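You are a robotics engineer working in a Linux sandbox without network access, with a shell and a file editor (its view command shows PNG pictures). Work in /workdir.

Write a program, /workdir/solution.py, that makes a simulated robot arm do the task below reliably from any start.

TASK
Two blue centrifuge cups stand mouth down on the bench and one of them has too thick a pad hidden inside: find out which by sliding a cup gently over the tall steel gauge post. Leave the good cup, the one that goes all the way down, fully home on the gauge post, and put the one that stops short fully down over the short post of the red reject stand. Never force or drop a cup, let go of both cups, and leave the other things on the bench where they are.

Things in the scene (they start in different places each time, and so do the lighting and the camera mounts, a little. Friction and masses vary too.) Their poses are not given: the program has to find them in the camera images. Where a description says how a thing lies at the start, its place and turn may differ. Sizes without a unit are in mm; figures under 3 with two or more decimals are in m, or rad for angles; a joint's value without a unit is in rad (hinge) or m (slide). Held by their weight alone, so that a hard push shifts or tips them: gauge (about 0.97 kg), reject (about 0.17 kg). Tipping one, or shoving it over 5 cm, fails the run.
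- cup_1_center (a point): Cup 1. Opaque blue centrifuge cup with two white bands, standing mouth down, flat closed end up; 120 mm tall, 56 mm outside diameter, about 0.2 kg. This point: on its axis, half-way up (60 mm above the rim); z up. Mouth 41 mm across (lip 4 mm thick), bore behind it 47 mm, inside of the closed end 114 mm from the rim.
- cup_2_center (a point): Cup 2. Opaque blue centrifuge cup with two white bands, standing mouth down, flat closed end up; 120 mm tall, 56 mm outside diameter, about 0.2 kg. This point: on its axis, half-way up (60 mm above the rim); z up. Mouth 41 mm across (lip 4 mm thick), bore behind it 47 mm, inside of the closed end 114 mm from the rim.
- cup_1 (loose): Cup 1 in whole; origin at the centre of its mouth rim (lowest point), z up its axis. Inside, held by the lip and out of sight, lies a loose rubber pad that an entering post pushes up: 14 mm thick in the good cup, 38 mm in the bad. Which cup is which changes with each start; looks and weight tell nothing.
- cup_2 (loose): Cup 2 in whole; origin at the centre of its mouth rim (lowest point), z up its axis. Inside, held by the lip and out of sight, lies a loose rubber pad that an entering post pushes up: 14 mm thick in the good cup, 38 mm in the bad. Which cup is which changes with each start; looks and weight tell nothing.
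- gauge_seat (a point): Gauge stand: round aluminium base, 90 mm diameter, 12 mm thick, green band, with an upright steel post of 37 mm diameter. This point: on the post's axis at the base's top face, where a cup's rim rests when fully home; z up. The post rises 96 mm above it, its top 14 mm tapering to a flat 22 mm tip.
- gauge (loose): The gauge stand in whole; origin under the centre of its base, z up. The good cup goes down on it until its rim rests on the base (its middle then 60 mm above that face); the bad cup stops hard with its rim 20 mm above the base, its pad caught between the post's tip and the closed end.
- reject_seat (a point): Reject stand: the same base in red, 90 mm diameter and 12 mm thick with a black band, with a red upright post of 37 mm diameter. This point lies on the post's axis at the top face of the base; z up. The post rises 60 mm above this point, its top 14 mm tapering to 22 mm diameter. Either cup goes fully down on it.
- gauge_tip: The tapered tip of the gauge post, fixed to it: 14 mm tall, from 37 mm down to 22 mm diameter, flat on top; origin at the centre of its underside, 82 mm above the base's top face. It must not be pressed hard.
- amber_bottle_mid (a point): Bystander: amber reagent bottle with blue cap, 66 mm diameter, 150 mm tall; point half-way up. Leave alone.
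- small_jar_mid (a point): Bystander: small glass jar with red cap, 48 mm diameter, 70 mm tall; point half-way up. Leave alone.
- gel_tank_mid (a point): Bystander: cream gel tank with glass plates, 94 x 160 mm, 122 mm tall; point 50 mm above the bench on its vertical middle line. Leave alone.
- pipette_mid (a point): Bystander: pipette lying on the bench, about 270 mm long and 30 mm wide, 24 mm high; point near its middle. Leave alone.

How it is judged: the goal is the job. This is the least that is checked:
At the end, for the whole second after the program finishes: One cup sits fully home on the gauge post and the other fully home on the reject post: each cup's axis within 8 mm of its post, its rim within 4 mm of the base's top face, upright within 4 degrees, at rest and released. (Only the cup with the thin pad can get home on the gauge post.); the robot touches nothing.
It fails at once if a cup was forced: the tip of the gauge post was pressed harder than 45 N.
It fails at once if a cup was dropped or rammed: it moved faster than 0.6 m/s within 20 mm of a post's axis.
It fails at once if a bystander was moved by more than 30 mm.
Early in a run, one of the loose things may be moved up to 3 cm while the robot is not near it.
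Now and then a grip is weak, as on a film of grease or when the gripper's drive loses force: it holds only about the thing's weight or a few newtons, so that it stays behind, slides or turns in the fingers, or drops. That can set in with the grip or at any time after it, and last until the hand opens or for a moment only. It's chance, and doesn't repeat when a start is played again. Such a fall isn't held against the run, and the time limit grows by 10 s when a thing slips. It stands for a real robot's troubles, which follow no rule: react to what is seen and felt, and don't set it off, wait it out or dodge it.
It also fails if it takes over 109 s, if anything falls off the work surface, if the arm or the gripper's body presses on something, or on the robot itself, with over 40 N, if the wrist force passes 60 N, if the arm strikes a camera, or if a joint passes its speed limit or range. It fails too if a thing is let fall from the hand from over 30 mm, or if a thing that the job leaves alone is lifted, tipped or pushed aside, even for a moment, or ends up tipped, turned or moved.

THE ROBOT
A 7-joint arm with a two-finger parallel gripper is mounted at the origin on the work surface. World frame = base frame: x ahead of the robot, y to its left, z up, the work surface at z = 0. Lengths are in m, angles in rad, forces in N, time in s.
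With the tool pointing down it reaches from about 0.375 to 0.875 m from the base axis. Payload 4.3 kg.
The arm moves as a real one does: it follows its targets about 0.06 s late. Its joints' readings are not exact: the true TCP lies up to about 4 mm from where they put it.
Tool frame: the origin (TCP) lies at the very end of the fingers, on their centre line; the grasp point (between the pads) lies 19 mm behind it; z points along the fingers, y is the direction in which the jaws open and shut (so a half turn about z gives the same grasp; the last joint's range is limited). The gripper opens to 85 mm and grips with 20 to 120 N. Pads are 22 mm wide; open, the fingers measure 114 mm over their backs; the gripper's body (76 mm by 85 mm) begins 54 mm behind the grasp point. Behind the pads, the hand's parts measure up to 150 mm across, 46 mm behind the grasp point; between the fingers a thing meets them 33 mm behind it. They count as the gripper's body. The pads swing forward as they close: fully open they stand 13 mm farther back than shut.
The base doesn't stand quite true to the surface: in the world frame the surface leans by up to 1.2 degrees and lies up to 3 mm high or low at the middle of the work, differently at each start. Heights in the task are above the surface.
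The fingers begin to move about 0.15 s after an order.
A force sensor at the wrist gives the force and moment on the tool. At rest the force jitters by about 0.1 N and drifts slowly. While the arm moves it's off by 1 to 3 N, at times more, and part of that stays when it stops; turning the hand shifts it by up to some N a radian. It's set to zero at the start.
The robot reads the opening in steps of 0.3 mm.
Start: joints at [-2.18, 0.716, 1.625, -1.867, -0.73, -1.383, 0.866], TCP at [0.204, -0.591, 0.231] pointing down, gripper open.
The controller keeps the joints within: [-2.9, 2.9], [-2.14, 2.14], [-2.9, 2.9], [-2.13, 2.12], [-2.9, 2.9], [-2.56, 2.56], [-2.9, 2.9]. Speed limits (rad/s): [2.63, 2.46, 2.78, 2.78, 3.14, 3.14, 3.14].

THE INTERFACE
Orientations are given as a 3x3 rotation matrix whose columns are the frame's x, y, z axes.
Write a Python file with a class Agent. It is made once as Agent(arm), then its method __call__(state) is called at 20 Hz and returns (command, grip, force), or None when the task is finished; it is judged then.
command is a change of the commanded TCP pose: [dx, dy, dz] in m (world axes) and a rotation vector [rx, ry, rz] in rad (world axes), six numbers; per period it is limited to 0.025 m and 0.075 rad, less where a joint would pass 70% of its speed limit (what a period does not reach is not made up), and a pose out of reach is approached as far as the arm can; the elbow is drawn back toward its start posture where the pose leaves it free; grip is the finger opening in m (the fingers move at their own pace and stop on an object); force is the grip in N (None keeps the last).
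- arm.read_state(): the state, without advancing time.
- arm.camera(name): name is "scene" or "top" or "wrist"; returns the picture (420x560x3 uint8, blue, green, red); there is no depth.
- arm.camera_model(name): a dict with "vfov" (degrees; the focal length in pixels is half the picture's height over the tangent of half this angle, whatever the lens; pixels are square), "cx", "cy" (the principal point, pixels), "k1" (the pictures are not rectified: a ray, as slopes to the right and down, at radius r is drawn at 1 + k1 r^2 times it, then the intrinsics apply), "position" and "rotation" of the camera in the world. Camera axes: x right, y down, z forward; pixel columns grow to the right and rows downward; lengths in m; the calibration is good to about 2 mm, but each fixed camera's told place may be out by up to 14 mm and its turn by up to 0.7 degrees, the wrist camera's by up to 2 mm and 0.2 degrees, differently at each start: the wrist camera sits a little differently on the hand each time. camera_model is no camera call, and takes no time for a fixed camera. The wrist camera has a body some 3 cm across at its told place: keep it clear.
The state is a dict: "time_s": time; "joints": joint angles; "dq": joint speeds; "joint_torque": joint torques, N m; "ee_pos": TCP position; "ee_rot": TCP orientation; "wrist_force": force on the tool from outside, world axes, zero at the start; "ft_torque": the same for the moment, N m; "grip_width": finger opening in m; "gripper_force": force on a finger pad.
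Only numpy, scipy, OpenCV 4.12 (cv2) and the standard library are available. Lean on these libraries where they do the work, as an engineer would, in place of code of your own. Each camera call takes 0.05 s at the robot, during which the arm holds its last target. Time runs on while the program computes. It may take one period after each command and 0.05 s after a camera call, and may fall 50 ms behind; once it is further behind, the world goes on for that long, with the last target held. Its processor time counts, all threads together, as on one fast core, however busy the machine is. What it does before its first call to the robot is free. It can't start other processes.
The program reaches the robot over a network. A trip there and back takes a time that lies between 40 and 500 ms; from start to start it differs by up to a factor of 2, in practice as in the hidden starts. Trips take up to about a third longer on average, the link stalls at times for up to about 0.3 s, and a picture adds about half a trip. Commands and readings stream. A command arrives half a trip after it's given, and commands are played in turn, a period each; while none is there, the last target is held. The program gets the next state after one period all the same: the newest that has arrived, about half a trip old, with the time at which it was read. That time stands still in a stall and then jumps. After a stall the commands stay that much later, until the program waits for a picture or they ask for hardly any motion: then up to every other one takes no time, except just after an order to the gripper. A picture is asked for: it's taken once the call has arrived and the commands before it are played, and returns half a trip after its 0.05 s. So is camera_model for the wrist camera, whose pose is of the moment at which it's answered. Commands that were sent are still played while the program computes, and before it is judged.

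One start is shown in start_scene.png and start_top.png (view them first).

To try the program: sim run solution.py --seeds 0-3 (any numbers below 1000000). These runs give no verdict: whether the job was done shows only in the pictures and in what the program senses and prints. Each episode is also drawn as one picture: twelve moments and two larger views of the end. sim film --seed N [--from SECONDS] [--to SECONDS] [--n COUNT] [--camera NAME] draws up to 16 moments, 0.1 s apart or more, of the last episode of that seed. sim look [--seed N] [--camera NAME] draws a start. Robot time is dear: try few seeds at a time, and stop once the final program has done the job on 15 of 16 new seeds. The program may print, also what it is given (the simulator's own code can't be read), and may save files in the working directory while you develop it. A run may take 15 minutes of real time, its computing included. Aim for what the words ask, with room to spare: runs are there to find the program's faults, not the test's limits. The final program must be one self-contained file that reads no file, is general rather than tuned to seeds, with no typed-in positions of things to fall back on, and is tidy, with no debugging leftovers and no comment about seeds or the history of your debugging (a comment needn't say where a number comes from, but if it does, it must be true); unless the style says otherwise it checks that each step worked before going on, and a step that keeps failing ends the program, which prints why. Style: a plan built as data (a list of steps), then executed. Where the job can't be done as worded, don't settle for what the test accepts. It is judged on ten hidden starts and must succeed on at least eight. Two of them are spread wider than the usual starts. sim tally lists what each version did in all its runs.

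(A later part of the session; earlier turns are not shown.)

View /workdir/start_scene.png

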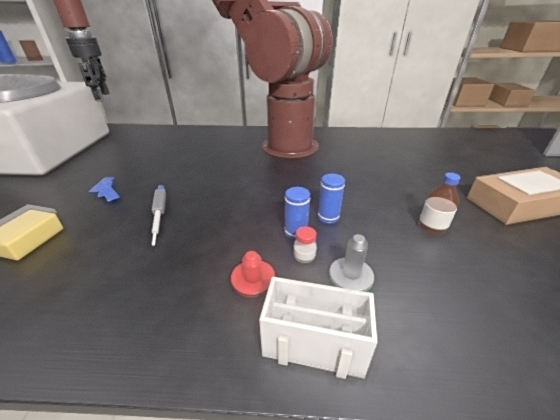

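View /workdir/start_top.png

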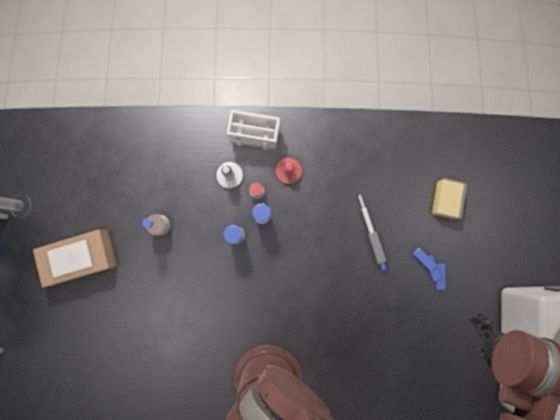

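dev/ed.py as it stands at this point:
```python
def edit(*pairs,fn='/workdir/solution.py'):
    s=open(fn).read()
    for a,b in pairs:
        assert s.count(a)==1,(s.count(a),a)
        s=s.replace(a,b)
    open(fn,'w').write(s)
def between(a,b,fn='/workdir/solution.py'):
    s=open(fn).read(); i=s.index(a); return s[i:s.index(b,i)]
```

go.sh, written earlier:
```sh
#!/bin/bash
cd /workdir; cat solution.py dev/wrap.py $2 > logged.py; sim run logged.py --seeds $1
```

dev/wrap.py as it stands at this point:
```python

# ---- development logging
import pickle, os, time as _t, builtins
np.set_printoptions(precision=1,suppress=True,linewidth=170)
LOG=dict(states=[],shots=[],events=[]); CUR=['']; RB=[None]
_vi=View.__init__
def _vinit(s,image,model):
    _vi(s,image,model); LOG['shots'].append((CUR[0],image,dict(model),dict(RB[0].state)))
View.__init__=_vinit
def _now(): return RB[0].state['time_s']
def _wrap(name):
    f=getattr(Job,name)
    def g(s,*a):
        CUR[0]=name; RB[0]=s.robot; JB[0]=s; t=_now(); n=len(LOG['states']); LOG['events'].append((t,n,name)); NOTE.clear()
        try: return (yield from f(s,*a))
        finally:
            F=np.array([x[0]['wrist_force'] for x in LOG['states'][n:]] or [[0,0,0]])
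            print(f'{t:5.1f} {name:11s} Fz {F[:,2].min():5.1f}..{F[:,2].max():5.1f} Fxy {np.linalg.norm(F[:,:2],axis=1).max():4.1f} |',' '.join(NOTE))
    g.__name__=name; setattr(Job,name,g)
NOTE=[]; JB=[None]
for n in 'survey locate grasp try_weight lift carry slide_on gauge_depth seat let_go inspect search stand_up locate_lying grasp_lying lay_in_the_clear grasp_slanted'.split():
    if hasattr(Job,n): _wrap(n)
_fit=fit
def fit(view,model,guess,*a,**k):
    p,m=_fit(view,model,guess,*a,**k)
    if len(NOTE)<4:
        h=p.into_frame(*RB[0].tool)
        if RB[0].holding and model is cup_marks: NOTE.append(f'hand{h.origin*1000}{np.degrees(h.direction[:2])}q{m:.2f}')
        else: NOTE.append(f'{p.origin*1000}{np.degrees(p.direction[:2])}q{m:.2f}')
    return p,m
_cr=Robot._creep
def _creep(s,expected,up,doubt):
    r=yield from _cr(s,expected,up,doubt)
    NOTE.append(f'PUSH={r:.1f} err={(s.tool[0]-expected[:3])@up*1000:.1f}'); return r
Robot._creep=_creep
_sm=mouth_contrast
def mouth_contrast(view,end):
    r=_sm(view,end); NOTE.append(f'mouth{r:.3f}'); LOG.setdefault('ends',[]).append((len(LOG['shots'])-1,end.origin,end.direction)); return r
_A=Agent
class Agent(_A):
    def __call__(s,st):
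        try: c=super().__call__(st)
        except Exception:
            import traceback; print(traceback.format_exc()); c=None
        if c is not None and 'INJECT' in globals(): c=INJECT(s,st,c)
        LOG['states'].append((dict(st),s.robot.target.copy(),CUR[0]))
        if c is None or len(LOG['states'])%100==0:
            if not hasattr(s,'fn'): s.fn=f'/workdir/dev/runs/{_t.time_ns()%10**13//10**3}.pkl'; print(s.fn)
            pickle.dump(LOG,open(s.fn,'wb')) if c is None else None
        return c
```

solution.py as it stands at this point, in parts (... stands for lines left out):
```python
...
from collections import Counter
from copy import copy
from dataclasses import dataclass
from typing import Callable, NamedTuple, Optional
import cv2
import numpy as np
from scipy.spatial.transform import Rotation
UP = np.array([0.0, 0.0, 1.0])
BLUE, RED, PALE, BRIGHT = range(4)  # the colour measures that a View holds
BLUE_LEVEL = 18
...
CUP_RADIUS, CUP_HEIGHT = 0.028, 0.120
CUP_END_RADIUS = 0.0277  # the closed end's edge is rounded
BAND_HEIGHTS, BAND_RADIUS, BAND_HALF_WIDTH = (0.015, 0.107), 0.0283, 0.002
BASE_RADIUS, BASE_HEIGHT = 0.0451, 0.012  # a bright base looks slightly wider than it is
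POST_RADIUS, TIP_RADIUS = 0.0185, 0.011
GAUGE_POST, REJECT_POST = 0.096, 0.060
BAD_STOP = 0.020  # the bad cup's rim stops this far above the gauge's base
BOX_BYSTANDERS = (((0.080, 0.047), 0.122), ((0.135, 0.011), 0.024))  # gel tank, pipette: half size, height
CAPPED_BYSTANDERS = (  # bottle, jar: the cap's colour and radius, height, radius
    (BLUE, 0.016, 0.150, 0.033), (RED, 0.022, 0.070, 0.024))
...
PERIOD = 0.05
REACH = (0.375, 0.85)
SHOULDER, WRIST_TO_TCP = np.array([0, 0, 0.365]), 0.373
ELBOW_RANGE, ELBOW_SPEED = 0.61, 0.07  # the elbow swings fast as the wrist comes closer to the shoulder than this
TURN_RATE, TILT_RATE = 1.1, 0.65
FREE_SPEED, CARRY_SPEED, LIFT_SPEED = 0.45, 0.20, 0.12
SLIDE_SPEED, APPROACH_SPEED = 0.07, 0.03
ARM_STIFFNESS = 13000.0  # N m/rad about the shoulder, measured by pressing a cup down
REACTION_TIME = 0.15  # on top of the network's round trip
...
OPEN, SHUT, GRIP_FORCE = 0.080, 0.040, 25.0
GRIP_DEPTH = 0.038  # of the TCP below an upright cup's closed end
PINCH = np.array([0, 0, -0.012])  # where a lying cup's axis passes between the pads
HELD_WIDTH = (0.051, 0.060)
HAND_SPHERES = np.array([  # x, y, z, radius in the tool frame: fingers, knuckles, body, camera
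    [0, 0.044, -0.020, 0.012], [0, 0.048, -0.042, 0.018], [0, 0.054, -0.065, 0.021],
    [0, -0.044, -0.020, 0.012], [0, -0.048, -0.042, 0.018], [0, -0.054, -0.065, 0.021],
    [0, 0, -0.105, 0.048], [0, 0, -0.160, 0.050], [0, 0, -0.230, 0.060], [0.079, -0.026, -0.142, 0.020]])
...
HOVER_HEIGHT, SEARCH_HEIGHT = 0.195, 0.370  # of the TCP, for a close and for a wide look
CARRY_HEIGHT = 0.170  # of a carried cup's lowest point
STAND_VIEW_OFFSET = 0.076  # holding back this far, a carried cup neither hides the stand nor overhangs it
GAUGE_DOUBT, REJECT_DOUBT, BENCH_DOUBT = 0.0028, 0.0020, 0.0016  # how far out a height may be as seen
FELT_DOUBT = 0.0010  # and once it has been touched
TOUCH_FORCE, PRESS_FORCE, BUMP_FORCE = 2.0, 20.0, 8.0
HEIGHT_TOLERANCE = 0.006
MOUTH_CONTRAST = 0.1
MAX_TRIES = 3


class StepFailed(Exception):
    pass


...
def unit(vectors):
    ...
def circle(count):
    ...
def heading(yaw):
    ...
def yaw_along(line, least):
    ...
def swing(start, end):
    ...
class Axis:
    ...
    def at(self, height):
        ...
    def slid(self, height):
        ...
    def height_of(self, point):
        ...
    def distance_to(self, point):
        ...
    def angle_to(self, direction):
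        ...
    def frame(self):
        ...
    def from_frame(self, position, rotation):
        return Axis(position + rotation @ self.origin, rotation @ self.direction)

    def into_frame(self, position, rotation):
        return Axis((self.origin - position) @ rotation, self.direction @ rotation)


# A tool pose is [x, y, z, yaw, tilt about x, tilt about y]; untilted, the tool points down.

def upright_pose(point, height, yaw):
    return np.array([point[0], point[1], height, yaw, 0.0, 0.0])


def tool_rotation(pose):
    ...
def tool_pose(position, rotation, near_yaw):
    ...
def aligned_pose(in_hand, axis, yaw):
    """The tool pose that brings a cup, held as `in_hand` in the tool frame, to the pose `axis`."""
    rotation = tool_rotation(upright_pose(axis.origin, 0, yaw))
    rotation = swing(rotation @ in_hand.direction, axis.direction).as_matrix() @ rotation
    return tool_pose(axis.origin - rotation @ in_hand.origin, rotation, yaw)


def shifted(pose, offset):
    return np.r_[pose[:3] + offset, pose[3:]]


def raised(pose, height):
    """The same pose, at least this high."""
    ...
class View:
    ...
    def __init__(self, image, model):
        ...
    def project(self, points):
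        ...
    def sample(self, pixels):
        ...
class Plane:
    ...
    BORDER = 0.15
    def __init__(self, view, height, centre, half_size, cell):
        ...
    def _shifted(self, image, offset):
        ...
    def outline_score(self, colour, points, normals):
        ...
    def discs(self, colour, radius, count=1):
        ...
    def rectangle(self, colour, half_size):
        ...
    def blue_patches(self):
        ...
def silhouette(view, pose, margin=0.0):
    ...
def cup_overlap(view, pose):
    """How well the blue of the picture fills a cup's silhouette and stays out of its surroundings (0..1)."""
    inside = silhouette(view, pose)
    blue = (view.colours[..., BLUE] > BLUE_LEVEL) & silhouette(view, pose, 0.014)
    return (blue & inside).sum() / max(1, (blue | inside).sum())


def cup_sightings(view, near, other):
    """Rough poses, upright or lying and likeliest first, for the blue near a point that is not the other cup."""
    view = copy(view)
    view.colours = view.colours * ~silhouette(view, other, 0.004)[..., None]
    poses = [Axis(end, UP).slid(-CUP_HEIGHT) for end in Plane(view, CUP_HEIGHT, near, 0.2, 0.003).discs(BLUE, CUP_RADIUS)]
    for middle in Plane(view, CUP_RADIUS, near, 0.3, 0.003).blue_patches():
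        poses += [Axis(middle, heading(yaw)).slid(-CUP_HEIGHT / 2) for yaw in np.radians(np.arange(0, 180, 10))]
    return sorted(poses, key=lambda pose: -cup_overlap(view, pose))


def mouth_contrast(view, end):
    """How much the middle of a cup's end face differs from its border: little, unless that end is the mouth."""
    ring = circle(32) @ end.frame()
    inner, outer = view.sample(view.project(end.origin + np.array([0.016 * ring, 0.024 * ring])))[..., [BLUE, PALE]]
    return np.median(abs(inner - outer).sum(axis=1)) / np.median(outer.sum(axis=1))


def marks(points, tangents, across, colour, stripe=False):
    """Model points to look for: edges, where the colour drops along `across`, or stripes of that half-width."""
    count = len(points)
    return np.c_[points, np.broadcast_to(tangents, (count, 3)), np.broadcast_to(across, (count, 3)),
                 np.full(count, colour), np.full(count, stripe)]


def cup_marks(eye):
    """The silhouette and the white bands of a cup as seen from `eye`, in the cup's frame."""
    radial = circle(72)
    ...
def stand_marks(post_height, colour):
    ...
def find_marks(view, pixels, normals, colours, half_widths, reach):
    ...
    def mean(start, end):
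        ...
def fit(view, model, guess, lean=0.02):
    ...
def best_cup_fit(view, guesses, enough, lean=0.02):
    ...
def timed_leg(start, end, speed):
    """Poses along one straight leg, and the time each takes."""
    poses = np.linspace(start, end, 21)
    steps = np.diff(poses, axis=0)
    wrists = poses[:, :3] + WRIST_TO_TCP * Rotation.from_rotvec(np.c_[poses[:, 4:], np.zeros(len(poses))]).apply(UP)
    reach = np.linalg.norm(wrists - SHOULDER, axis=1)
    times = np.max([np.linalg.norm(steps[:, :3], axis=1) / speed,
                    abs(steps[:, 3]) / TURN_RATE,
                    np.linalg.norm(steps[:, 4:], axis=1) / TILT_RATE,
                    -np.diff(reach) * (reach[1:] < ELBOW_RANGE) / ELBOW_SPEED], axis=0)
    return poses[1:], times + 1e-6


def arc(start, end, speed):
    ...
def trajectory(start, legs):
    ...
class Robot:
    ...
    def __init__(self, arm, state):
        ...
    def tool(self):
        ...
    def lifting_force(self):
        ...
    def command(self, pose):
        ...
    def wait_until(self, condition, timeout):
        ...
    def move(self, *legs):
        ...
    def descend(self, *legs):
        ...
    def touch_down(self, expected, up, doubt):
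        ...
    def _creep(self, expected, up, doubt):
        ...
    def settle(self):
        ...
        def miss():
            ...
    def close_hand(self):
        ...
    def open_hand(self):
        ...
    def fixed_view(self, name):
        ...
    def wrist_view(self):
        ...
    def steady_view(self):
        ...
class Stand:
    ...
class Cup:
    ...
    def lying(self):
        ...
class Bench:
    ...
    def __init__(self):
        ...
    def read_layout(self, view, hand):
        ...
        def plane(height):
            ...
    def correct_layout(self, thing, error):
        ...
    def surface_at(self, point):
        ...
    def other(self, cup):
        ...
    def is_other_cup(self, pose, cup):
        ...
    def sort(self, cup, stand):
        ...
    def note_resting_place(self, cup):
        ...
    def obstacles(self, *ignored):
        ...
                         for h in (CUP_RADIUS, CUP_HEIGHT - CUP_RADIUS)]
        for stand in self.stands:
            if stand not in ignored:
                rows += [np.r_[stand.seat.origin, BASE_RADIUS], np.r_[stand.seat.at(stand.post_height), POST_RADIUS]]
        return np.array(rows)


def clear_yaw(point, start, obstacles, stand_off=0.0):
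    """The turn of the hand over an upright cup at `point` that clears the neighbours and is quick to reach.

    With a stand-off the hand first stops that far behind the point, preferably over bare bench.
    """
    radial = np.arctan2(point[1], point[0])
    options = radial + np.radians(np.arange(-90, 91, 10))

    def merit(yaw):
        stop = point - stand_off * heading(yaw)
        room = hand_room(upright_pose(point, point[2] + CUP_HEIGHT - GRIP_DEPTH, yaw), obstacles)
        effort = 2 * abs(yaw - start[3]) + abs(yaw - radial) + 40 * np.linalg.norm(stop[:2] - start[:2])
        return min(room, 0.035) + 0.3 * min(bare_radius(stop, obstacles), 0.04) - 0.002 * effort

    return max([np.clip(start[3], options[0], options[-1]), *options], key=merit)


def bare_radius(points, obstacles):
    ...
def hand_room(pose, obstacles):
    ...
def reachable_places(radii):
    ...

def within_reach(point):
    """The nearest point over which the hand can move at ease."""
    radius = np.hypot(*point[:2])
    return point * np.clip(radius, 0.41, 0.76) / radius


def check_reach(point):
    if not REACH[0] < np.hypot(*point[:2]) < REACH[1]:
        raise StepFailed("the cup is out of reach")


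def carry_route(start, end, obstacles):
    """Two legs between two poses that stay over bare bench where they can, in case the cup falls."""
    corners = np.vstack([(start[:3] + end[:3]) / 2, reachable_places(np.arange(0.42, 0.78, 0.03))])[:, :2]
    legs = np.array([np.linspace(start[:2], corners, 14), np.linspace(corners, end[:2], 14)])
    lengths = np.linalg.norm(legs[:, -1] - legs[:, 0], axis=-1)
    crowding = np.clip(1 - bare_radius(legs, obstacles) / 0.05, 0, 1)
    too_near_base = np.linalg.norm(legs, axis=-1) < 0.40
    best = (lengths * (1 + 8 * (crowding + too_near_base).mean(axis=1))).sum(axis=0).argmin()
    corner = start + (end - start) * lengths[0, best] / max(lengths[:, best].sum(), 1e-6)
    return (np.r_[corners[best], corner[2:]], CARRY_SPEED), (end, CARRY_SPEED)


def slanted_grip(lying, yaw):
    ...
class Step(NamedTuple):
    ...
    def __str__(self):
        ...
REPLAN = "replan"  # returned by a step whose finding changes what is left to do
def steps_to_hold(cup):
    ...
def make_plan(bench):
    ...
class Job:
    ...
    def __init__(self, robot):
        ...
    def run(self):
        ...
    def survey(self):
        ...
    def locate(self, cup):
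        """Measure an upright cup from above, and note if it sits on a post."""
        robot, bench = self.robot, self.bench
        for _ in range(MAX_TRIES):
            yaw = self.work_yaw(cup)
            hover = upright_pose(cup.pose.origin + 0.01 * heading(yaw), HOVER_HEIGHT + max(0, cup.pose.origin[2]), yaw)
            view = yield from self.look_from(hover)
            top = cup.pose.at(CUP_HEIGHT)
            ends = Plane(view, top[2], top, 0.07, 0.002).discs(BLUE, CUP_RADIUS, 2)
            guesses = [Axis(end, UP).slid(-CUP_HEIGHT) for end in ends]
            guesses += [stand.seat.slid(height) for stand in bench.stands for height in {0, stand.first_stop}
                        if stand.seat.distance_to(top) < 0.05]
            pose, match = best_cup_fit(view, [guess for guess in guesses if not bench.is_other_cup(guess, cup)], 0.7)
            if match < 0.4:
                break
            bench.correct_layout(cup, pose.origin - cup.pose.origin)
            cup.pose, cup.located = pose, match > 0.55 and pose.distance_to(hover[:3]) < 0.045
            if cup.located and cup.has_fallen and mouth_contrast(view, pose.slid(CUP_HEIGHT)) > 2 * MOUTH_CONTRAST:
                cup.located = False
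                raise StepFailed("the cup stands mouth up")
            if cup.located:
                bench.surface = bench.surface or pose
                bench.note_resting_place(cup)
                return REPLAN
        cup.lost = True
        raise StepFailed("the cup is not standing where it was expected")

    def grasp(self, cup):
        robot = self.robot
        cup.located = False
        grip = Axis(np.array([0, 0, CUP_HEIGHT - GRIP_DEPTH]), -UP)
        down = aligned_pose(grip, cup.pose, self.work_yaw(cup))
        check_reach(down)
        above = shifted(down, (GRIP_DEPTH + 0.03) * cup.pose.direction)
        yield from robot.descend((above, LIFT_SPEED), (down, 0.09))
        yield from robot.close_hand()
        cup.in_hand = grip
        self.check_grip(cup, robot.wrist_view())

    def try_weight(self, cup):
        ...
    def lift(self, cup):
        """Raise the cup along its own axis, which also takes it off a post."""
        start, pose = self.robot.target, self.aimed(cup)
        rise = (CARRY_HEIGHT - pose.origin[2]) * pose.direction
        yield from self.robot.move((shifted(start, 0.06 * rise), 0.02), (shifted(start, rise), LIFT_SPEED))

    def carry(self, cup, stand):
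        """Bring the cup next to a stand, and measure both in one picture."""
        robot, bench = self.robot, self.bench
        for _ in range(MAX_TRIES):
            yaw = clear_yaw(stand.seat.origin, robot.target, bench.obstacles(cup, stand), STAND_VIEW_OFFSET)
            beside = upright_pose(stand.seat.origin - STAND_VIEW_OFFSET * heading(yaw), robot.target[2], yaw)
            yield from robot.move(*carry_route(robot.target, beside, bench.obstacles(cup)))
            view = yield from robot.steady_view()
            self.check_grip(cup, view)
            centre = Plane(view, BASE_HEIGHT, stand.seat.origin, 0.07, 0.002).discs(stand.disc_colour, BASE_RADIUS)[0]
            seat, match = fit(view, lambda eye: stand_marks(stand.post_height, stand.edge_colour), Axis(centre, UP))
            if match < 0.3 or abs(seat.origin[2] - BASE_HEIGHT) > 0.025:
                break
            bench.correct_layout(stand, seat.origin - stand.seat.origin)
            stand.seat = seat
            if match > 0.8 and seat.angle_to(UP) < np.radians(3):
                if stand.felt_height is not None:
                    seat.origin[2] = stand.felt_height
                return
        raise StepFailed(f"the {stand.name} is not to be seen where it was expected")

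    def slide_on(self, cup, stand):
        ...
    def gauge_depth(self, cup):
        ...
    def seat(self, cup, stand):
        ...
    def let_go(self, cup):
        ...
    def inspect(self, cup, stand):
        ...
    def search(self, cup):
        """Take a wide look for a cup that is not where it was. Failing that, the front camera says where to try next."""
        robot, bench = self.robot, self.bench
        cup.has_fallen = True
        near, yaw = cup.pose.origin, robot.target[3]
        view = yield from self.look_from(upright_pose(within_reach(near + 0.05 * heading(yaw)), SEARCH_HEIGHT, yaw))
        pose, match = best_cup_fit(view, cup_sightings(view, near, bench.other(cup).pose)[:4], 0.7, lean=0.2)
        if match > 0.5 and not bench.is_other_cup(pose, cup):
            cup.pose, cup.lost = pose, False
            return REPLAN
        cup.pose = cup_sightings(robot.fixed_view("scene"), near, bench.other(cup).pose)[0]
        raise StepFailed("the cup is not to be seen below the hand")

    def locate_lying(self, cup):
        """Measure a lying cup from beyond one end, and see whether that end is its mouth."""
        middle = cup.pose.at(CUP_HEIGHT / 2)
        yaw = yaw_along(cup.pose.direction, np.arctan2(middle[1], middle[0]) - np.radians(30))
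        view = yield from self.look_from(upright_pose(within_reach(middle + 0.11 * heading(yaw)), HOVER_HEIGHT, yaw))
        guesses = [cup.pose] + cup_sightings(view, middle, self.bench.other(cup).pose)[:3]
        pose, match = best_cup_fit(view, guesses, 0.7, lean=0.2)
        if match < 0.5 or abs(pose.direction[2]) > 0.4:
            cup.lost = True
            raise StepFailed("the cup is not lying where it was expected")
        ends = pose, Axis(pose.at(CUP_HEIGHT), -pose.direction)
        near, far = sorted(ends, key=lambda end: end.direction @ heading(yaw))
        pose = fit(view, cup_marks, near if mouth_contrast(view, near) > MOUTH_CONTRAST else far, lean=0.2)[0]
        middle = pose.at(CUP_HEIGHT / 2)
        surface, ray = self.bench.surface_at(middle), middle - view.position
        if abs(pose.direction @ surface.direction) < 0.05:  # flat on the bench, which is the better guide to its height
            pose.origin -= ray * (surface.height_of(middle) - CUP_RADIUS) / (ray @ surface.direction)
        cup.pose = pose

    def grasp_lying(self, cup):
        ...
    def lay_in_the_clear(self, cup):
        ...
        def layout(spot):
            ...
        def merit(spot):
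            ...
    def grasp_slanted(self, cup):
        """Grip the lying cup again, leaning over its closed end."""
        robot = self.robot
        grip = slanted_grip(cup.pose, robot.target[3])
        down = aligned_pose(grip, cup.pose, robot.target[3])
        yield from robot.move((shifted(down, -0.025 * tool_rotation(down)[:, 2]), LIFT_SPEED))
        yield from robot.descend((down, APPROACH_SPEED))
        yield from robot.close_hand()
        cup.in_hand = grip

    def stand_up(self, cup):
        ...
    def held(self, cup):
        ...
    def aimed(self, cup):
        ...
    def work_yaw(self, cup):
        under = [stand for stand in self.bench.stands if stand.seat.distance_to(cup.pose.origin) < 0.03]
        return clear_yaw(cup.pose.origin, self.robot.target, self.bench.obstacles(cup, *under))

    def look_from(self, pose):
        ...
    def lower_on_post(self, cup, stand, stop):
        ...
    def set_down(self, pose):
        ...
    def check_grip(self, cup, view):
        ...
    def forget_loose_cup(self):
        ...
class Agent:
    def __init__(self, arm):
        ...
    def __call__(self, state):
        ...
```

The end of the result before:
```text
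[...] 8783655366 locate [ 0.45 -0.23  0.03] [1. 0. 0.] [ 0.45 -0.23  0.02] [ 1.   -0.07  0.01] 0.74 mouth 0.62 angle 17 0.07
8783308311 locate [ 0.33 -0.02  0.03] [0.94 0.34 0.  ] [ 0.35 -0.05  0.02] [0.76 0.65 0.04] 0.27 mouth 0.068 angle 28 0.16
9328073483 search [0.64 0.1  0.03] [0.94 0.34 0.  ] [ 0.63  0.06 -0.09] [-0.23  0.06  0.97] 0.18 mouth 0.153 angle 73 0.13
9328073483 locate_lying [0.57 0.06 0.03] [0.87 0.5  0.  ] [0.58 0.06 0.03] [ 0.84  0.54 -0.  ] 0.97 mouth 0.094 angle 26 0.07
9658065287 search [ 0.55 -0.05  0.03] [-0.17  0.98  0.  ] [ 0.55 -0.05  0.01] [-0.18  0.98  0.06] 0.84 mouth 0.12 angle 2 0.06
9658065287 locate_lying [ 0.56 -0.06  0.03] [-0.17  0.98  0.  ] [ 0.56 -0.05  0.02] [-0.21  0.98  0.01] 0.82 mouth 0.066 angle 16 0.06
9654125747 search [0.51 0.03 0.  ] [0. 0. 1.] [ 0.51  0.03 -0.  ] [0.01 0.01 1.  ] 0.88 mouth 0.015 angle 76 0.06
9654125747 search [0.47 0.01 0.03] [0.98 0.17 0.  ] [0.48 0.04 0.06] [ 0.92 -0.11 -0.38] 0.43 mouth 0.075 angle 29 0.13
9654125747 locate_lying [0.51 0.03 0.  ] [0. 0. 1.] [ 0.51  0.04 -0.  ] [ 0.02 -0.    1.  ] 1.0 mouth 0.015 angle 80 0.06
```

```bash
cd /workdir/dev; (cat inj.py; cat <<'E'
PLANS=[('carry',1,14,8)]
def grasp_lying(self,cup):
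    mid=cup.pose.at(.06); yaw=self.robot.target[3]
    # the other end, by moving back and leaning the hand so that the camera faces it
    p=upright_pose(within_reach(mid-0.26*heading(yaw)),0.2,yaw); p[4:]=(-0.65*heading(yaw+np.pi/2))[:2]; p[:2]+=0.17*heading(yaw)[:2]
    yield from self.robot.move((p,0.3)); v=yield from self.robot.steady_view()
    pose,q=fit(v,cup_marks,cup.pose,lean=.2); ends=pose,Axis(pose.at(.12),-pose.direction)
    print(q,mouth_contrast(v,max(ends,key=lambda e:e.direction@heading(yaw))))
    raise SystemError
Job.grasp_lying=grasp_lying
E
) > i2.py; ./go.sh 7,10,11 dev/i2.py 2>&1 | grep -v '^       \|File\|^      [a-z]' ; ls -t runs | head -3
```

```text
seed 7: ran (21.88 s, 0.18 s of it while the program computed)
  peaks (forces smoothed over 0.04 s; joint_speed as a share of its limit): {'wrist_N': 12.77, 'joint_speed': 0.61}
  printed:
      0.0 survey      Fz   0.0..  0.0 Fxy  0.0 | 
      0.1 locate      Fz  -1.1..  0.8 Fxy  3.1 | [ 572.1 -109.2   -3.3][-0.5 -0.6]q0.97
    /workdir/dev/runs/129127594.pkl
      4.0 grasp       Fz  -0.5..  0.9 Fxy  0.9 | hand[ 0.6 -1.3 80.9][-0.2  0.2]q0.86
      6.4 try_weight  Fz  -2.4.. 19.2 Fxy  5.5 | hand[ 0.6 -1.3 81.1][-0.2  0.2]q0.86
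      7.3 lift        Fz  -3.3.. -1.4 Fxy  1.1 | 
    INJECT at 10.2083
      9.5 carry       Fz  -2.5..  1.0 Fxy  1.7 | 
    At 11.0 s carry(first cup, gauge) failed: the cup slipped out of the fingers. Planning again.
     11.0 search      Fz  -2.3..  2.1 Fxy  1.6 | [ 413.8 -303.9   16.6][44.7 35.8]q0.84
     14.5 locate_lying Fz  -1.5..  2.2 Fxy  1.2 | [ 415.6 -306.    18.9][44.5 36. ]q0.75 mouth0.251 [ 508.5 -231.4   17.7][-44.7 -35.8]q1.00
    0.6938775510204082 0.10547875
    Traceback (most recent call last):
    SystemError
seed 10: ran (36.21 s, 0.53 s of it while the program computed)
  peaks (forces smoothed over 0.04 s; joint_speed as a share of its limit): {'wrist_N': 14.85, 'joint_speed': 0.56}
  printed:
      0.0 survey      Fz   0.0..  0.0 Fxy  0.0 | 
      0.1 locate      Fz  -1.3..  1.5 Fxy  3.1 | [432.7  99.4   1.5][ 0.7 -0.4]q0.82
    /workdir/dev/runs/129349967.pkl
      4.7 grasp       Fz  -0.9..  6.6 Fxy  1.1 | hand[-1.  -2.2 82.6][0.1 0.3]q0.81
      7.1 try_weight  Fz  -3.0.. 18.0 Fxy  2.6 | hand[-0.9 -2.3 82.7][0.1 0.3]q0.79
      8.0 lift        Fz  -3.1.. -1.7 Fxy  1.2 | 
    INJECT at 10.9
     10.2 carry       Fz  -3.5..  0.6 Fxy  2.0 | 
    At 11.7 s carry(first cup, gauge) failed: the cup slipped out of the fingers. Planning again.
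     11.7 search      Fz  -2.4..  2.2 Fxy  1.9 | [681.   48.7  81.6][-49.2  19.6]q0.23 [654.5  36.   30.1][-46.4  31.5]q0.25 [615.4  73.  -11.2][6.7 0.1]q1.00
     14.5 locate      Fz  -2.6..  3.1 Fxy  2.0 | [626.2  73.   -7.8][1.  0.1]q0.42 [605.9  -7.5 -90.1][0.3 0.1]q0.16 [666.1  64.2  27.6][-0. -0.]q0.05 [666.4  63.   38.4][ 0. -0.]q0.08
    At 20.0 s locate(first cup) failed: the cup is not standing where it was expected. Planning again.
     20.0 search      Fz  -2.4..  1.9 Fxy  1.9 | [629.   58.1  -9.5][-0.5  7.2]q0.34 [646.4  36.6  21.1][-46.   32.1]q0.35 [673.1  46.9  68.7][-50.7  22.8]q0.29 [647.5  36.2  16.9][-44.9  28.9]q0.20
    At 21.7 s search(first cup) failed: the cup is not to be seen below the hand. Planning again.
     21.7 search      Fz  -1.5..  1.3 Fxy  2.6 | [717.4  31.6 109.6][-44.7  23.2]q0.11 [632.6  68.5  -9.5][-0.4  2.2]q0.67 [749.7  70.3 146.1][-56.4   9.9]q0.00 [612.7  73.2  41.2][42.3 -6. ]q0.36
     24.7 locate      Fz  -1.9..  2.0 Fxy  2.1 | [627.2  72.8  -6. ][0.6 0.2]q0.35 [639.   23.  -15.5][-0.2  0. ]q0.12 [661.6  64.9  13.1][ 0.9 -0.3]q0.12 [663.2  64.1  33.7][ 1.5 -0.3]q0.12
    At 26.8 s locate(first cup) failed: the cup is not standing where it was expected. Planning again.
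     26.8 search      Fz  -2.5..  2.5 Fxy  1.2 | [628.6  62.1  -4.1][1.1 5.3]q0.31 [640.7  38.5  -0.8][-47.2  31.8]q0.33 [679.9  48.3  87.5][-50.7  20.9]q0.27 [645.   38.2  28.6][-43.9  36.4]q0.14
    At 29.5 s search(first cup) failed: the cup is not to be seen below the hand. Planning again.
     29.5 search      Fz  -1.6..  1.8 Fxy  3.0 | [633.4  69.8  -8.6][-0.6  1.8]q0.60 [717.2  39.2  63.2][-43.4  16.4]q0.10 [753.8  58.  134.9][-56.4   9.9]q0.00 [612.3  73.1  34.7][43.4 -5.6]q0.35
     32.7 locate      Fz  -1.5..  2.0 Fxy  2.5 | [622.   74.   -7.3][ 2.8 -0.6]q0.40 [639.3  23.9 -11.9][-0. -0.]q0.10 [659.4  60.1   2.3][ 1.  -0.2]q0.11 [663.2  63.7  32.7][ 1.3 -0.3]q0.08
    Giving up: locate(first cup) failed 3 times, last because the cup is not standing where it was expected.
seed 11: ran (20.57 s, 0.39 s of it while the program computed)
  peaks (forces smoothed over 0.04 s; joint_speed as a share of its limit): {'wrist_N': 7.3, 'joint_speed': 0.46}
  printed:
      0.0 survey      Fz   0.0..  0.0 Fxy  0.0 | 
      0.1 locate      Fz  -0.9..  1.5 Fxy  2.4 | [ 497.2 -219.9   -5.2][-0.2  0.5]q0.96
      3.0 grasp       Fz  -0.6.. 10.0 Fxy  1.2 | hand[-0.8 -0.3 81.2][-0.3  0.1]q0.83
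      5.5 try_weight  Fz  -2.3..  4.4 Fxy  1.1 | hand[-0.7 -0.3 81.3][-0.3  0.2]q0.82
    /workdir/dev/runs/134000072.pkl
      6.4 lift        Fz  -3.3.. -1.3 Fxy  1.0 | 
    INJECT at 9.25
      8.6 carry       Fz  -2.4..  1.1 Fxy  1.7 | 
    At 10.0 s carry(first cup, gauge) failed: the cup slipped out of the fingers. Planning again.
     10.0 search      Fz  -2.4..  2.4 Fxy  1.7 | [431.9 -68.4  18.3][-36.4  44.3]q0.94
     12.8 locate_lying Fz  -0.5..  1.1 Fxy  1.4 | [440.8 -69.6  19.2][-36.8  43.9]q0.63 [440.6 -69.5  20.4][-36.7  44. ]q0.64 [440.5 -69.5  20.4][-36.7  44. ]q0.63 [449.1 -60.3  22.7][-46.1  33.9]q0.17 mouth0.100
    0.6904761904761905 0.4728935
    Traceback (most recent call last):
    SystemError
seed 7 drawn, picture: /workdir/pics/film_24_7.png
seed 10 drawn, picture: /workdir/pics/film_24_10.png
seed 11 drawn, picture: /workdir/pics/film_24_11.png
3 run
129349967.pkl
134000072.pkl
129127594.pkl
```

```bash
cd /workdir/dev; cat > t7.py <<'E'
import sys; sys.path.insert(0,'/workdir')
import solution as S, pickle,time
from solution import *
np.set_printoptions(precision=2,suppress=True,linewidth=170)
C=[]
for r in ('129127594','134000072'):
    L=pickle.load(open(f'runs/{r}.pkl','rb'))
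    for k,o,d in L['ends']: C.append((L['shots'][k][1:3],Axis(o,d)))
for r,other in (('8783170742',(.66,-.08)),('8783655366',(.55,.05)),('9328073483',(.66,-.08)),('9658065287',(.618,.107))):
    L=pickle.load(open(f'runs/{r}.pkl','rb'))
    tag,im,m,st=([s for s in L['shots'] if s[0]=='locate_lying'] or L['shots'])[-1]
    v=View(im,m); g=cup_sightings(v,st['ee_pos'],Axis(np.r_[other,0],UP)); p,q=best_cup_fit(v,g[:4],.7,.2)
    C.append(((im,m),max((p,Axis(p.at(.12),-p.direction)),key=lambda e:-(e.direction@unit(v.position-e.origin)))))
pickle.dump(C,open('ends.pkl','wb'))
out=[]
for (im,m),e in C:
    v=View(im,m); F=e.frame(); g=np.linspace(-.035,.035,210); X,Y=np.meshgrid(g,g)
    px=v.project(e.origin+X[...,None]*F[0]+Y[...,None]*F[1]).astype(np.float32); u=cv2.remap(im,px,None,cv2.INTER_CUBIC)
    c=v.project(e.origin).astype(int); w=cv2.resize(cv2.copyMakeBorder(im,60,60,60,60,0)[c[1]:c[1]+120,c[0]:c[0]+120],(210,210))
    out.append(np.vstack([u,w]))
    ring=circle(32)@F; R=np.arange(0.008,0.0261,0.002); s=v.sample(v.project(e.origin+R[:,None,None]*ring))[...,[BLUE,PALE]]
    print(round(mouth_contrast(v,e),3),np.median(s[...,0],axis=1).round(),np.median(s[...,1],axis=1).round())
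L=pickle.load(open('runs/129349967.pkl','rb')); a=np.hstack([s[1] for s in L['shots'] if s[0] in('search','locate')][1:4])
cv2.imwrite('../m1.png',np.vstack([np.hstack(out),a]))
E
python3 t7.py
```

View /workdir/m1.png

```text
0.251 [70. 72. 68. 64. 62. 66. 76. 88. 88. 78.] [108. 103.  96. 104. 119. 126. 127. 119. 118. 122.]
0.105 [43. 43. 42. 42. 42. 41. 40. 40. 38. 32.] [60. 59. 59. 60. 61. 61. 61. 60. 59. 63.]
0.1 [62. 61. 61. 60. 60. 60. 60. 60. 58. 50.] [ 98.  97.  97.  97.  96.  95.  95.  94.  96. 103.]
0.473 [45. 46. 48. 48. 49. 50. 50. 45. 43. 40.] [31. 32. 41. 41. 43. 54. 63. 72. 74. 77.]
0.245 [49. 49. 48. 48. 48. 47. 44. 42. 39. 35.] [71. 67. 63. 58. 61. 63. 64. 70. 75. 76.]
0.62 [36. 36. 36. 38. 40. 45. 56. 65. 70. 61.] [29. 29. 27. 27. 30. 38. 54. 86. 90. 97.]
0.094 [44. 44. 43. 43. 43. 43. 42. 42. 41. 35.] [46. 47. 48. 47. 48. 47. 49. 48. 48. 52.]
0.066 [81. 81. 81. 81. 81. 80. 80. 79. 75. 59.] [130. 130. 130. 130. 130. 130. 129. 129. 131. 132.]
```

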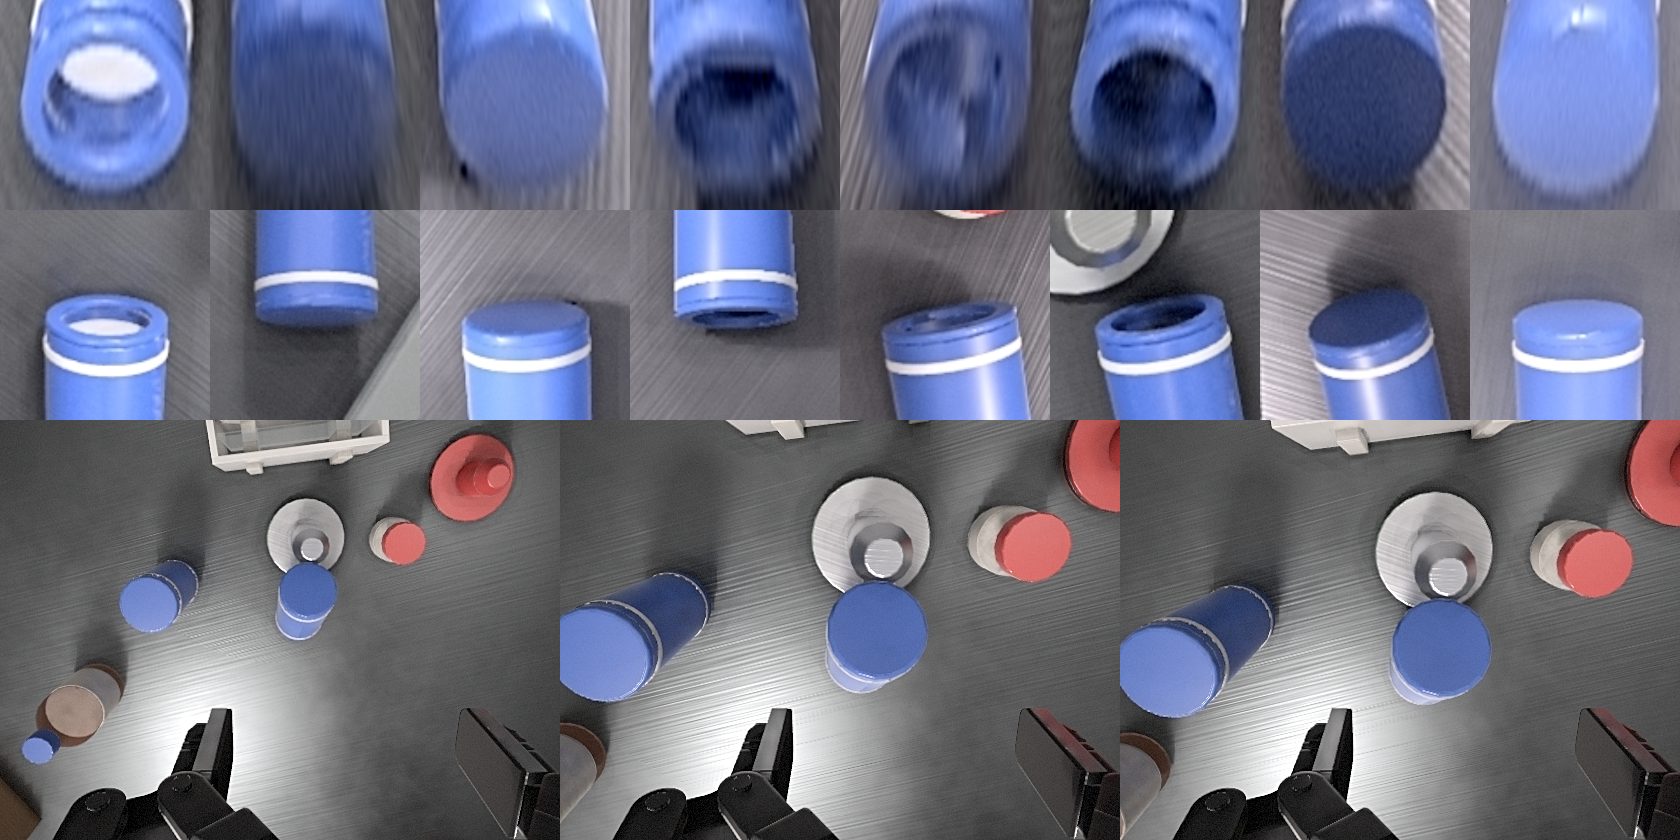

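```bash
cd /workdir/dev; python3 - <<'E'
from ed import *
edit(
(between("def cup_sightings(","def marks(points"),
'''def cup_sightings(view, near, other):
    """Rough poses of a cup near a point, upright, leaning or lying, likeliest first. The other cup is left out."""
    view = copy(view)
    view.colours = view.colours * ~silhouette(view, other, 0.004)[..., None]
    end = Plane(view, CUP_HEIGHT, near, 0.2, 0.003).discs(BLUE, CUP_RADIUS)[0]
    leans = [UP] + [unit(UP + slope * side) for slope in (0.25, 0.5, 0.8) for side in circle(12)]
    poses = [Axis(end, direction).slid(-CUP_HEIGHT) for direction in leans]
    for middle in Plane(view, CUP_RADIUS, near, 0.3, 0.003).blue_patches():
        poses += [Axis(middle, direction).slid(-CUP_HEIGHT / 2) for direction in circle(36)[:18]]
    return sorted(poses, key=lambda pose: -cup_overlap(view, pose))


def is_mouth(view, end):
    """Whether the end face of a cup at this pose is its mouth. The closed end is evenly shaded; the mouth is not."""
    offsets = np.vstack([radius * circle(32) for radius in np.linspace(0.006, 0.022, 6)])
    shades = view.sample(view.project(end.origin + offsets @ end.frame())[None])[0, :, PALE]
    trend = np.c_[offsets[:, :2], np.ones(len(offsets))]
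    unevenness = np.abs(shades - trend @ np.linalg.lstsq(trend, shades, rcond=None)[0]).mean()
    return unevenness / shades.mean() > 0.075


'''),
("MOUTH_CONTRAST = 0.1\n",""),
("mouth_contrast(view, pose.slid(CUP_HEIGHT)) > 2 * MOUTH_CONTRAST","is_mouth(view, pose.slid(CUP_HEIGHT))"),
("mouth_contrast(view, near) > MOUTH_CONTRAST","is_mouth(view, near)"),
("def clear_yaw(point, start,","def clear_yaw(axis, start,"),
("over an upright cup at `point` that","over a cup at `axis` that"),
("that far behind the point,","that far behind the cup's place,"),
("    radial = np.arctan2(point[1], point[0])\n","    radial = np.arctan2(axis.origin[1], axis.origin[0])\n"),
("        stop = point - stand_off","        stop = axis.origin - stand_off"),
("hand_room(upright_pose(point, point[2] + CUP_HEIGHT - GRIP_DEPTH, yaw), obstacles)","hand_room(aligned_pose(TOP_GRIP, axis, yaw), obstacles)"),
("clear_yaw(stand.seat.origin,","clear_yaw(stand.seat,"),
("clear_yaw(cup.pose.origin,","clear_yaw(cup.pose,"),
("# A tool pose is [x","TOP_GRIP = Axis(np.array([0, 0, CUP_HEIGHT - GRIP_DEPTH]), -UP)  # a cup held by its closed end, in the tool frame\n\n\n# A tool pose is [x"),
('''        grip = Axis(np.array([0, 0, CUP_HEIGHT - GRIP_DEPTH]), -UP)
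        down = aligned_pose(grip, cup.pose, self.work_yaw(cup))''','''        down = aligned_pose(TOP_GRIP, cup.pose, self.work_yaw(cup))'''),
('''        cup.in_hand = grip
        self.check_grip(cup, robot.wrist_view())

    def try_weight''','''        cup.in_hand = TOP_GRIP
        self.check_grip(cup, robot.wrist_view())

    def try_weight'''),
(between("def check_reach","def carry_route"),'''def check_reach(pose):
    if not REACH[0] < np.hypot(*wrist_position(pose)[:2]) < REACH[1]:
        raise StepFailed("the cup is out of reach")


'''),
("def shifted(pose, offset):",'''def wrist_position(poses):
    return poses[..., :3] + WRIST_TO_TCP * Rotation.from_rotvec(poses[..., [4, 5, 5]] * [1, 1, 0]).apply(UP)


def shifted(pose, offset):'''),
(between("    wrists = poses[:, :3]","    times = np.max"),"    reach = np.linalg.norm(wrist_position(poses) - SHOULDER, axis=1)\n"),
('''            yaw = self.work_yaw(cup)
            hover = upright_pose(cup.pose.origin + 0.01 * heading(yaw), HOVER_HEIGHT + max(0, cup.pose.origin[2]), yaw)
            view = yield from self.look_from(hover)
            top = cup.pose.at(CUP_HEIGHT)
''','''            top, yaw = cup.pose.at(CUP_HEIGHT), self.work_yaw(cup)
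            hover = upright_pose(cup.pose.origin + 0.01 * heading(yaw), HOVER_HEIGHT + max(0, top[2] - CUP_HEIGHT), yaw)
            view = yield from self.look_from(hover)
'''),
("guesses = [Axis(end, UP).slid(-CUP_HEIGHT) for end in ends]\n","guesses = [Axis(end, cup.pose.direction).slid(-CUP_HEIGHT) for end in ends]\n"),
('''            pose, match = best_cup_fit(view, [guess for guess in guesses if not bench.is_other_cup(guess, cup)], 0.7)
''','''            guesses = [guess for guess in guesses if not bench.is_other_cup(guess, cup)]
            pose, match = best_cup_fit(view, guesses, 0.7, lean=0.2 if cup.has_fallen else 0.02)
'''),
("pose.distance_to(hover[:3]) < 0.045","np.linalg.norm(pose.origin[:2] - hover[:2]) < 0.045"),
('''        """Raise the cup along its own axis, which also takes it off a post."""
        start, pose = self.robot.target, self.aimed(cup)
        rise = (CARRY_HEIGHT - pose.origin[2]) * pose.direction
''','''        """Raise the cup square to the bench, which also takes it off a post."""
        start = self.robot.target
        rise = (CARRY_HEIGHT - self.aimed(cup).origin[2]) * self.bench.surface.direction
'''),
("[:4], 0.7, lean=0.2)","[:6], 0.8, lean=0.2)"),
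)
s=open('wrap.py').read()
s=s.replace("_sm=mouth_contrast\ndef mouth_contrast","_sm=is_mouth\ndef is_mouth").replace("mouth{r:.3f}","mouth={r}")
open('wrap.py','w').write(s)
E
cat > t8.py <<'E'
import sys; sys.path.insert(0,'/workdir')
import pickle,time
src=open('/workdir/solution.py').read().replace('unevenness / shades.mean() > 0.075','unevenness / shades.mean()'); exec(src)
np.set_printoptions(precision=3,suppress=True,linewidth=170)
print([round(is_mouth(View(*a),e),3) for a,e in pickle.load(open('ends.pkl','rb'))])
import glob
tops=[]
for f in sorted(glob.glob('runs/8[14]*.pkl')):
    for tag,im,m,st in pickle.load(open(f,'rb'))['shots']:
        if tag=='locate':
            v=View(im,m); e=Plane(v,.12,st['ee_pos'],.05,.002).discs(BLUE,.028)[0]; p,q=fit(v,cup_marks,Axis(e,UP).slid(-.12),.2); tops.append(is_mouth(v,p.slid(.12)))
print(np.array(tops))
L=pickle.load(open('runs/129349967.pkl','rb')); prev=None
for tag,im,m,st in [s for s in L['shots'] if s[0] in('search','locate')][1:4]:
    v=View(im,m); t=time.time(); g=cup_sightings(v,st['ee_pos'],Axis(np.array([.68,.21,0]),UP)); p,q=best_cup_fit(v,g[:6],.8,.2); print(tag,g[0].direction,p.origin,p.direction,q,time.time()-t)
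    if prev: e=Plane(v,prev.at(.12)[2],prev.at(.12),.07,.002).discs(BLUE,.028)[0]; print('  ',fit(v,cup_marks,Axis(e,prev.direction).slid(-.12),.2))
    prev=prev or p
E
python3 t8.py
```

```text
[np.float64(0.278), np.float64(0.047), np.float64(0.027), np.float64(0.451), np.float64(0.201), np.float64(0.524), np.float64(0.058), np.float64(0.012)]
[0.017 0.02  0.015 0.017 0.02  0.018 0.014 0.017 0.016 0.018 0.018 0.016 0.016 0.014 0.014 0.02  0.02  0.018 0.018 0.021 0.032 0.02  0.035 0.016 0.033 0.034 0.035 0.025]
search [ 0.387 -0.224  0.894] [0.575 0.092 0.008] [ 0.477 -0.162  0.864] 0.9592760180995475 0.22016549110412598
locate [0.243 0.    0.97 ] [ 0.607  0.06  -0.001] [0.2   0.116 0.973] 1.0 0.2039952278137207
   (Axis(origin=array([0.575, 0.092, 0.011]), direction=array([ 0.476, -0.16 ,  0.865])), np.float64(0.9074074074074074))
locate [0.243 0.    0.97 ] [0.602 0.056 0.001] [0.252 0.148 0.956] 1.0 0.2074906826019287
   (Axis(origin=array([0.576, 0.092, 0.011]), direction=array([ 0.47 , -0.164,  0.867])), np.float64(0.8529411764705882))
```

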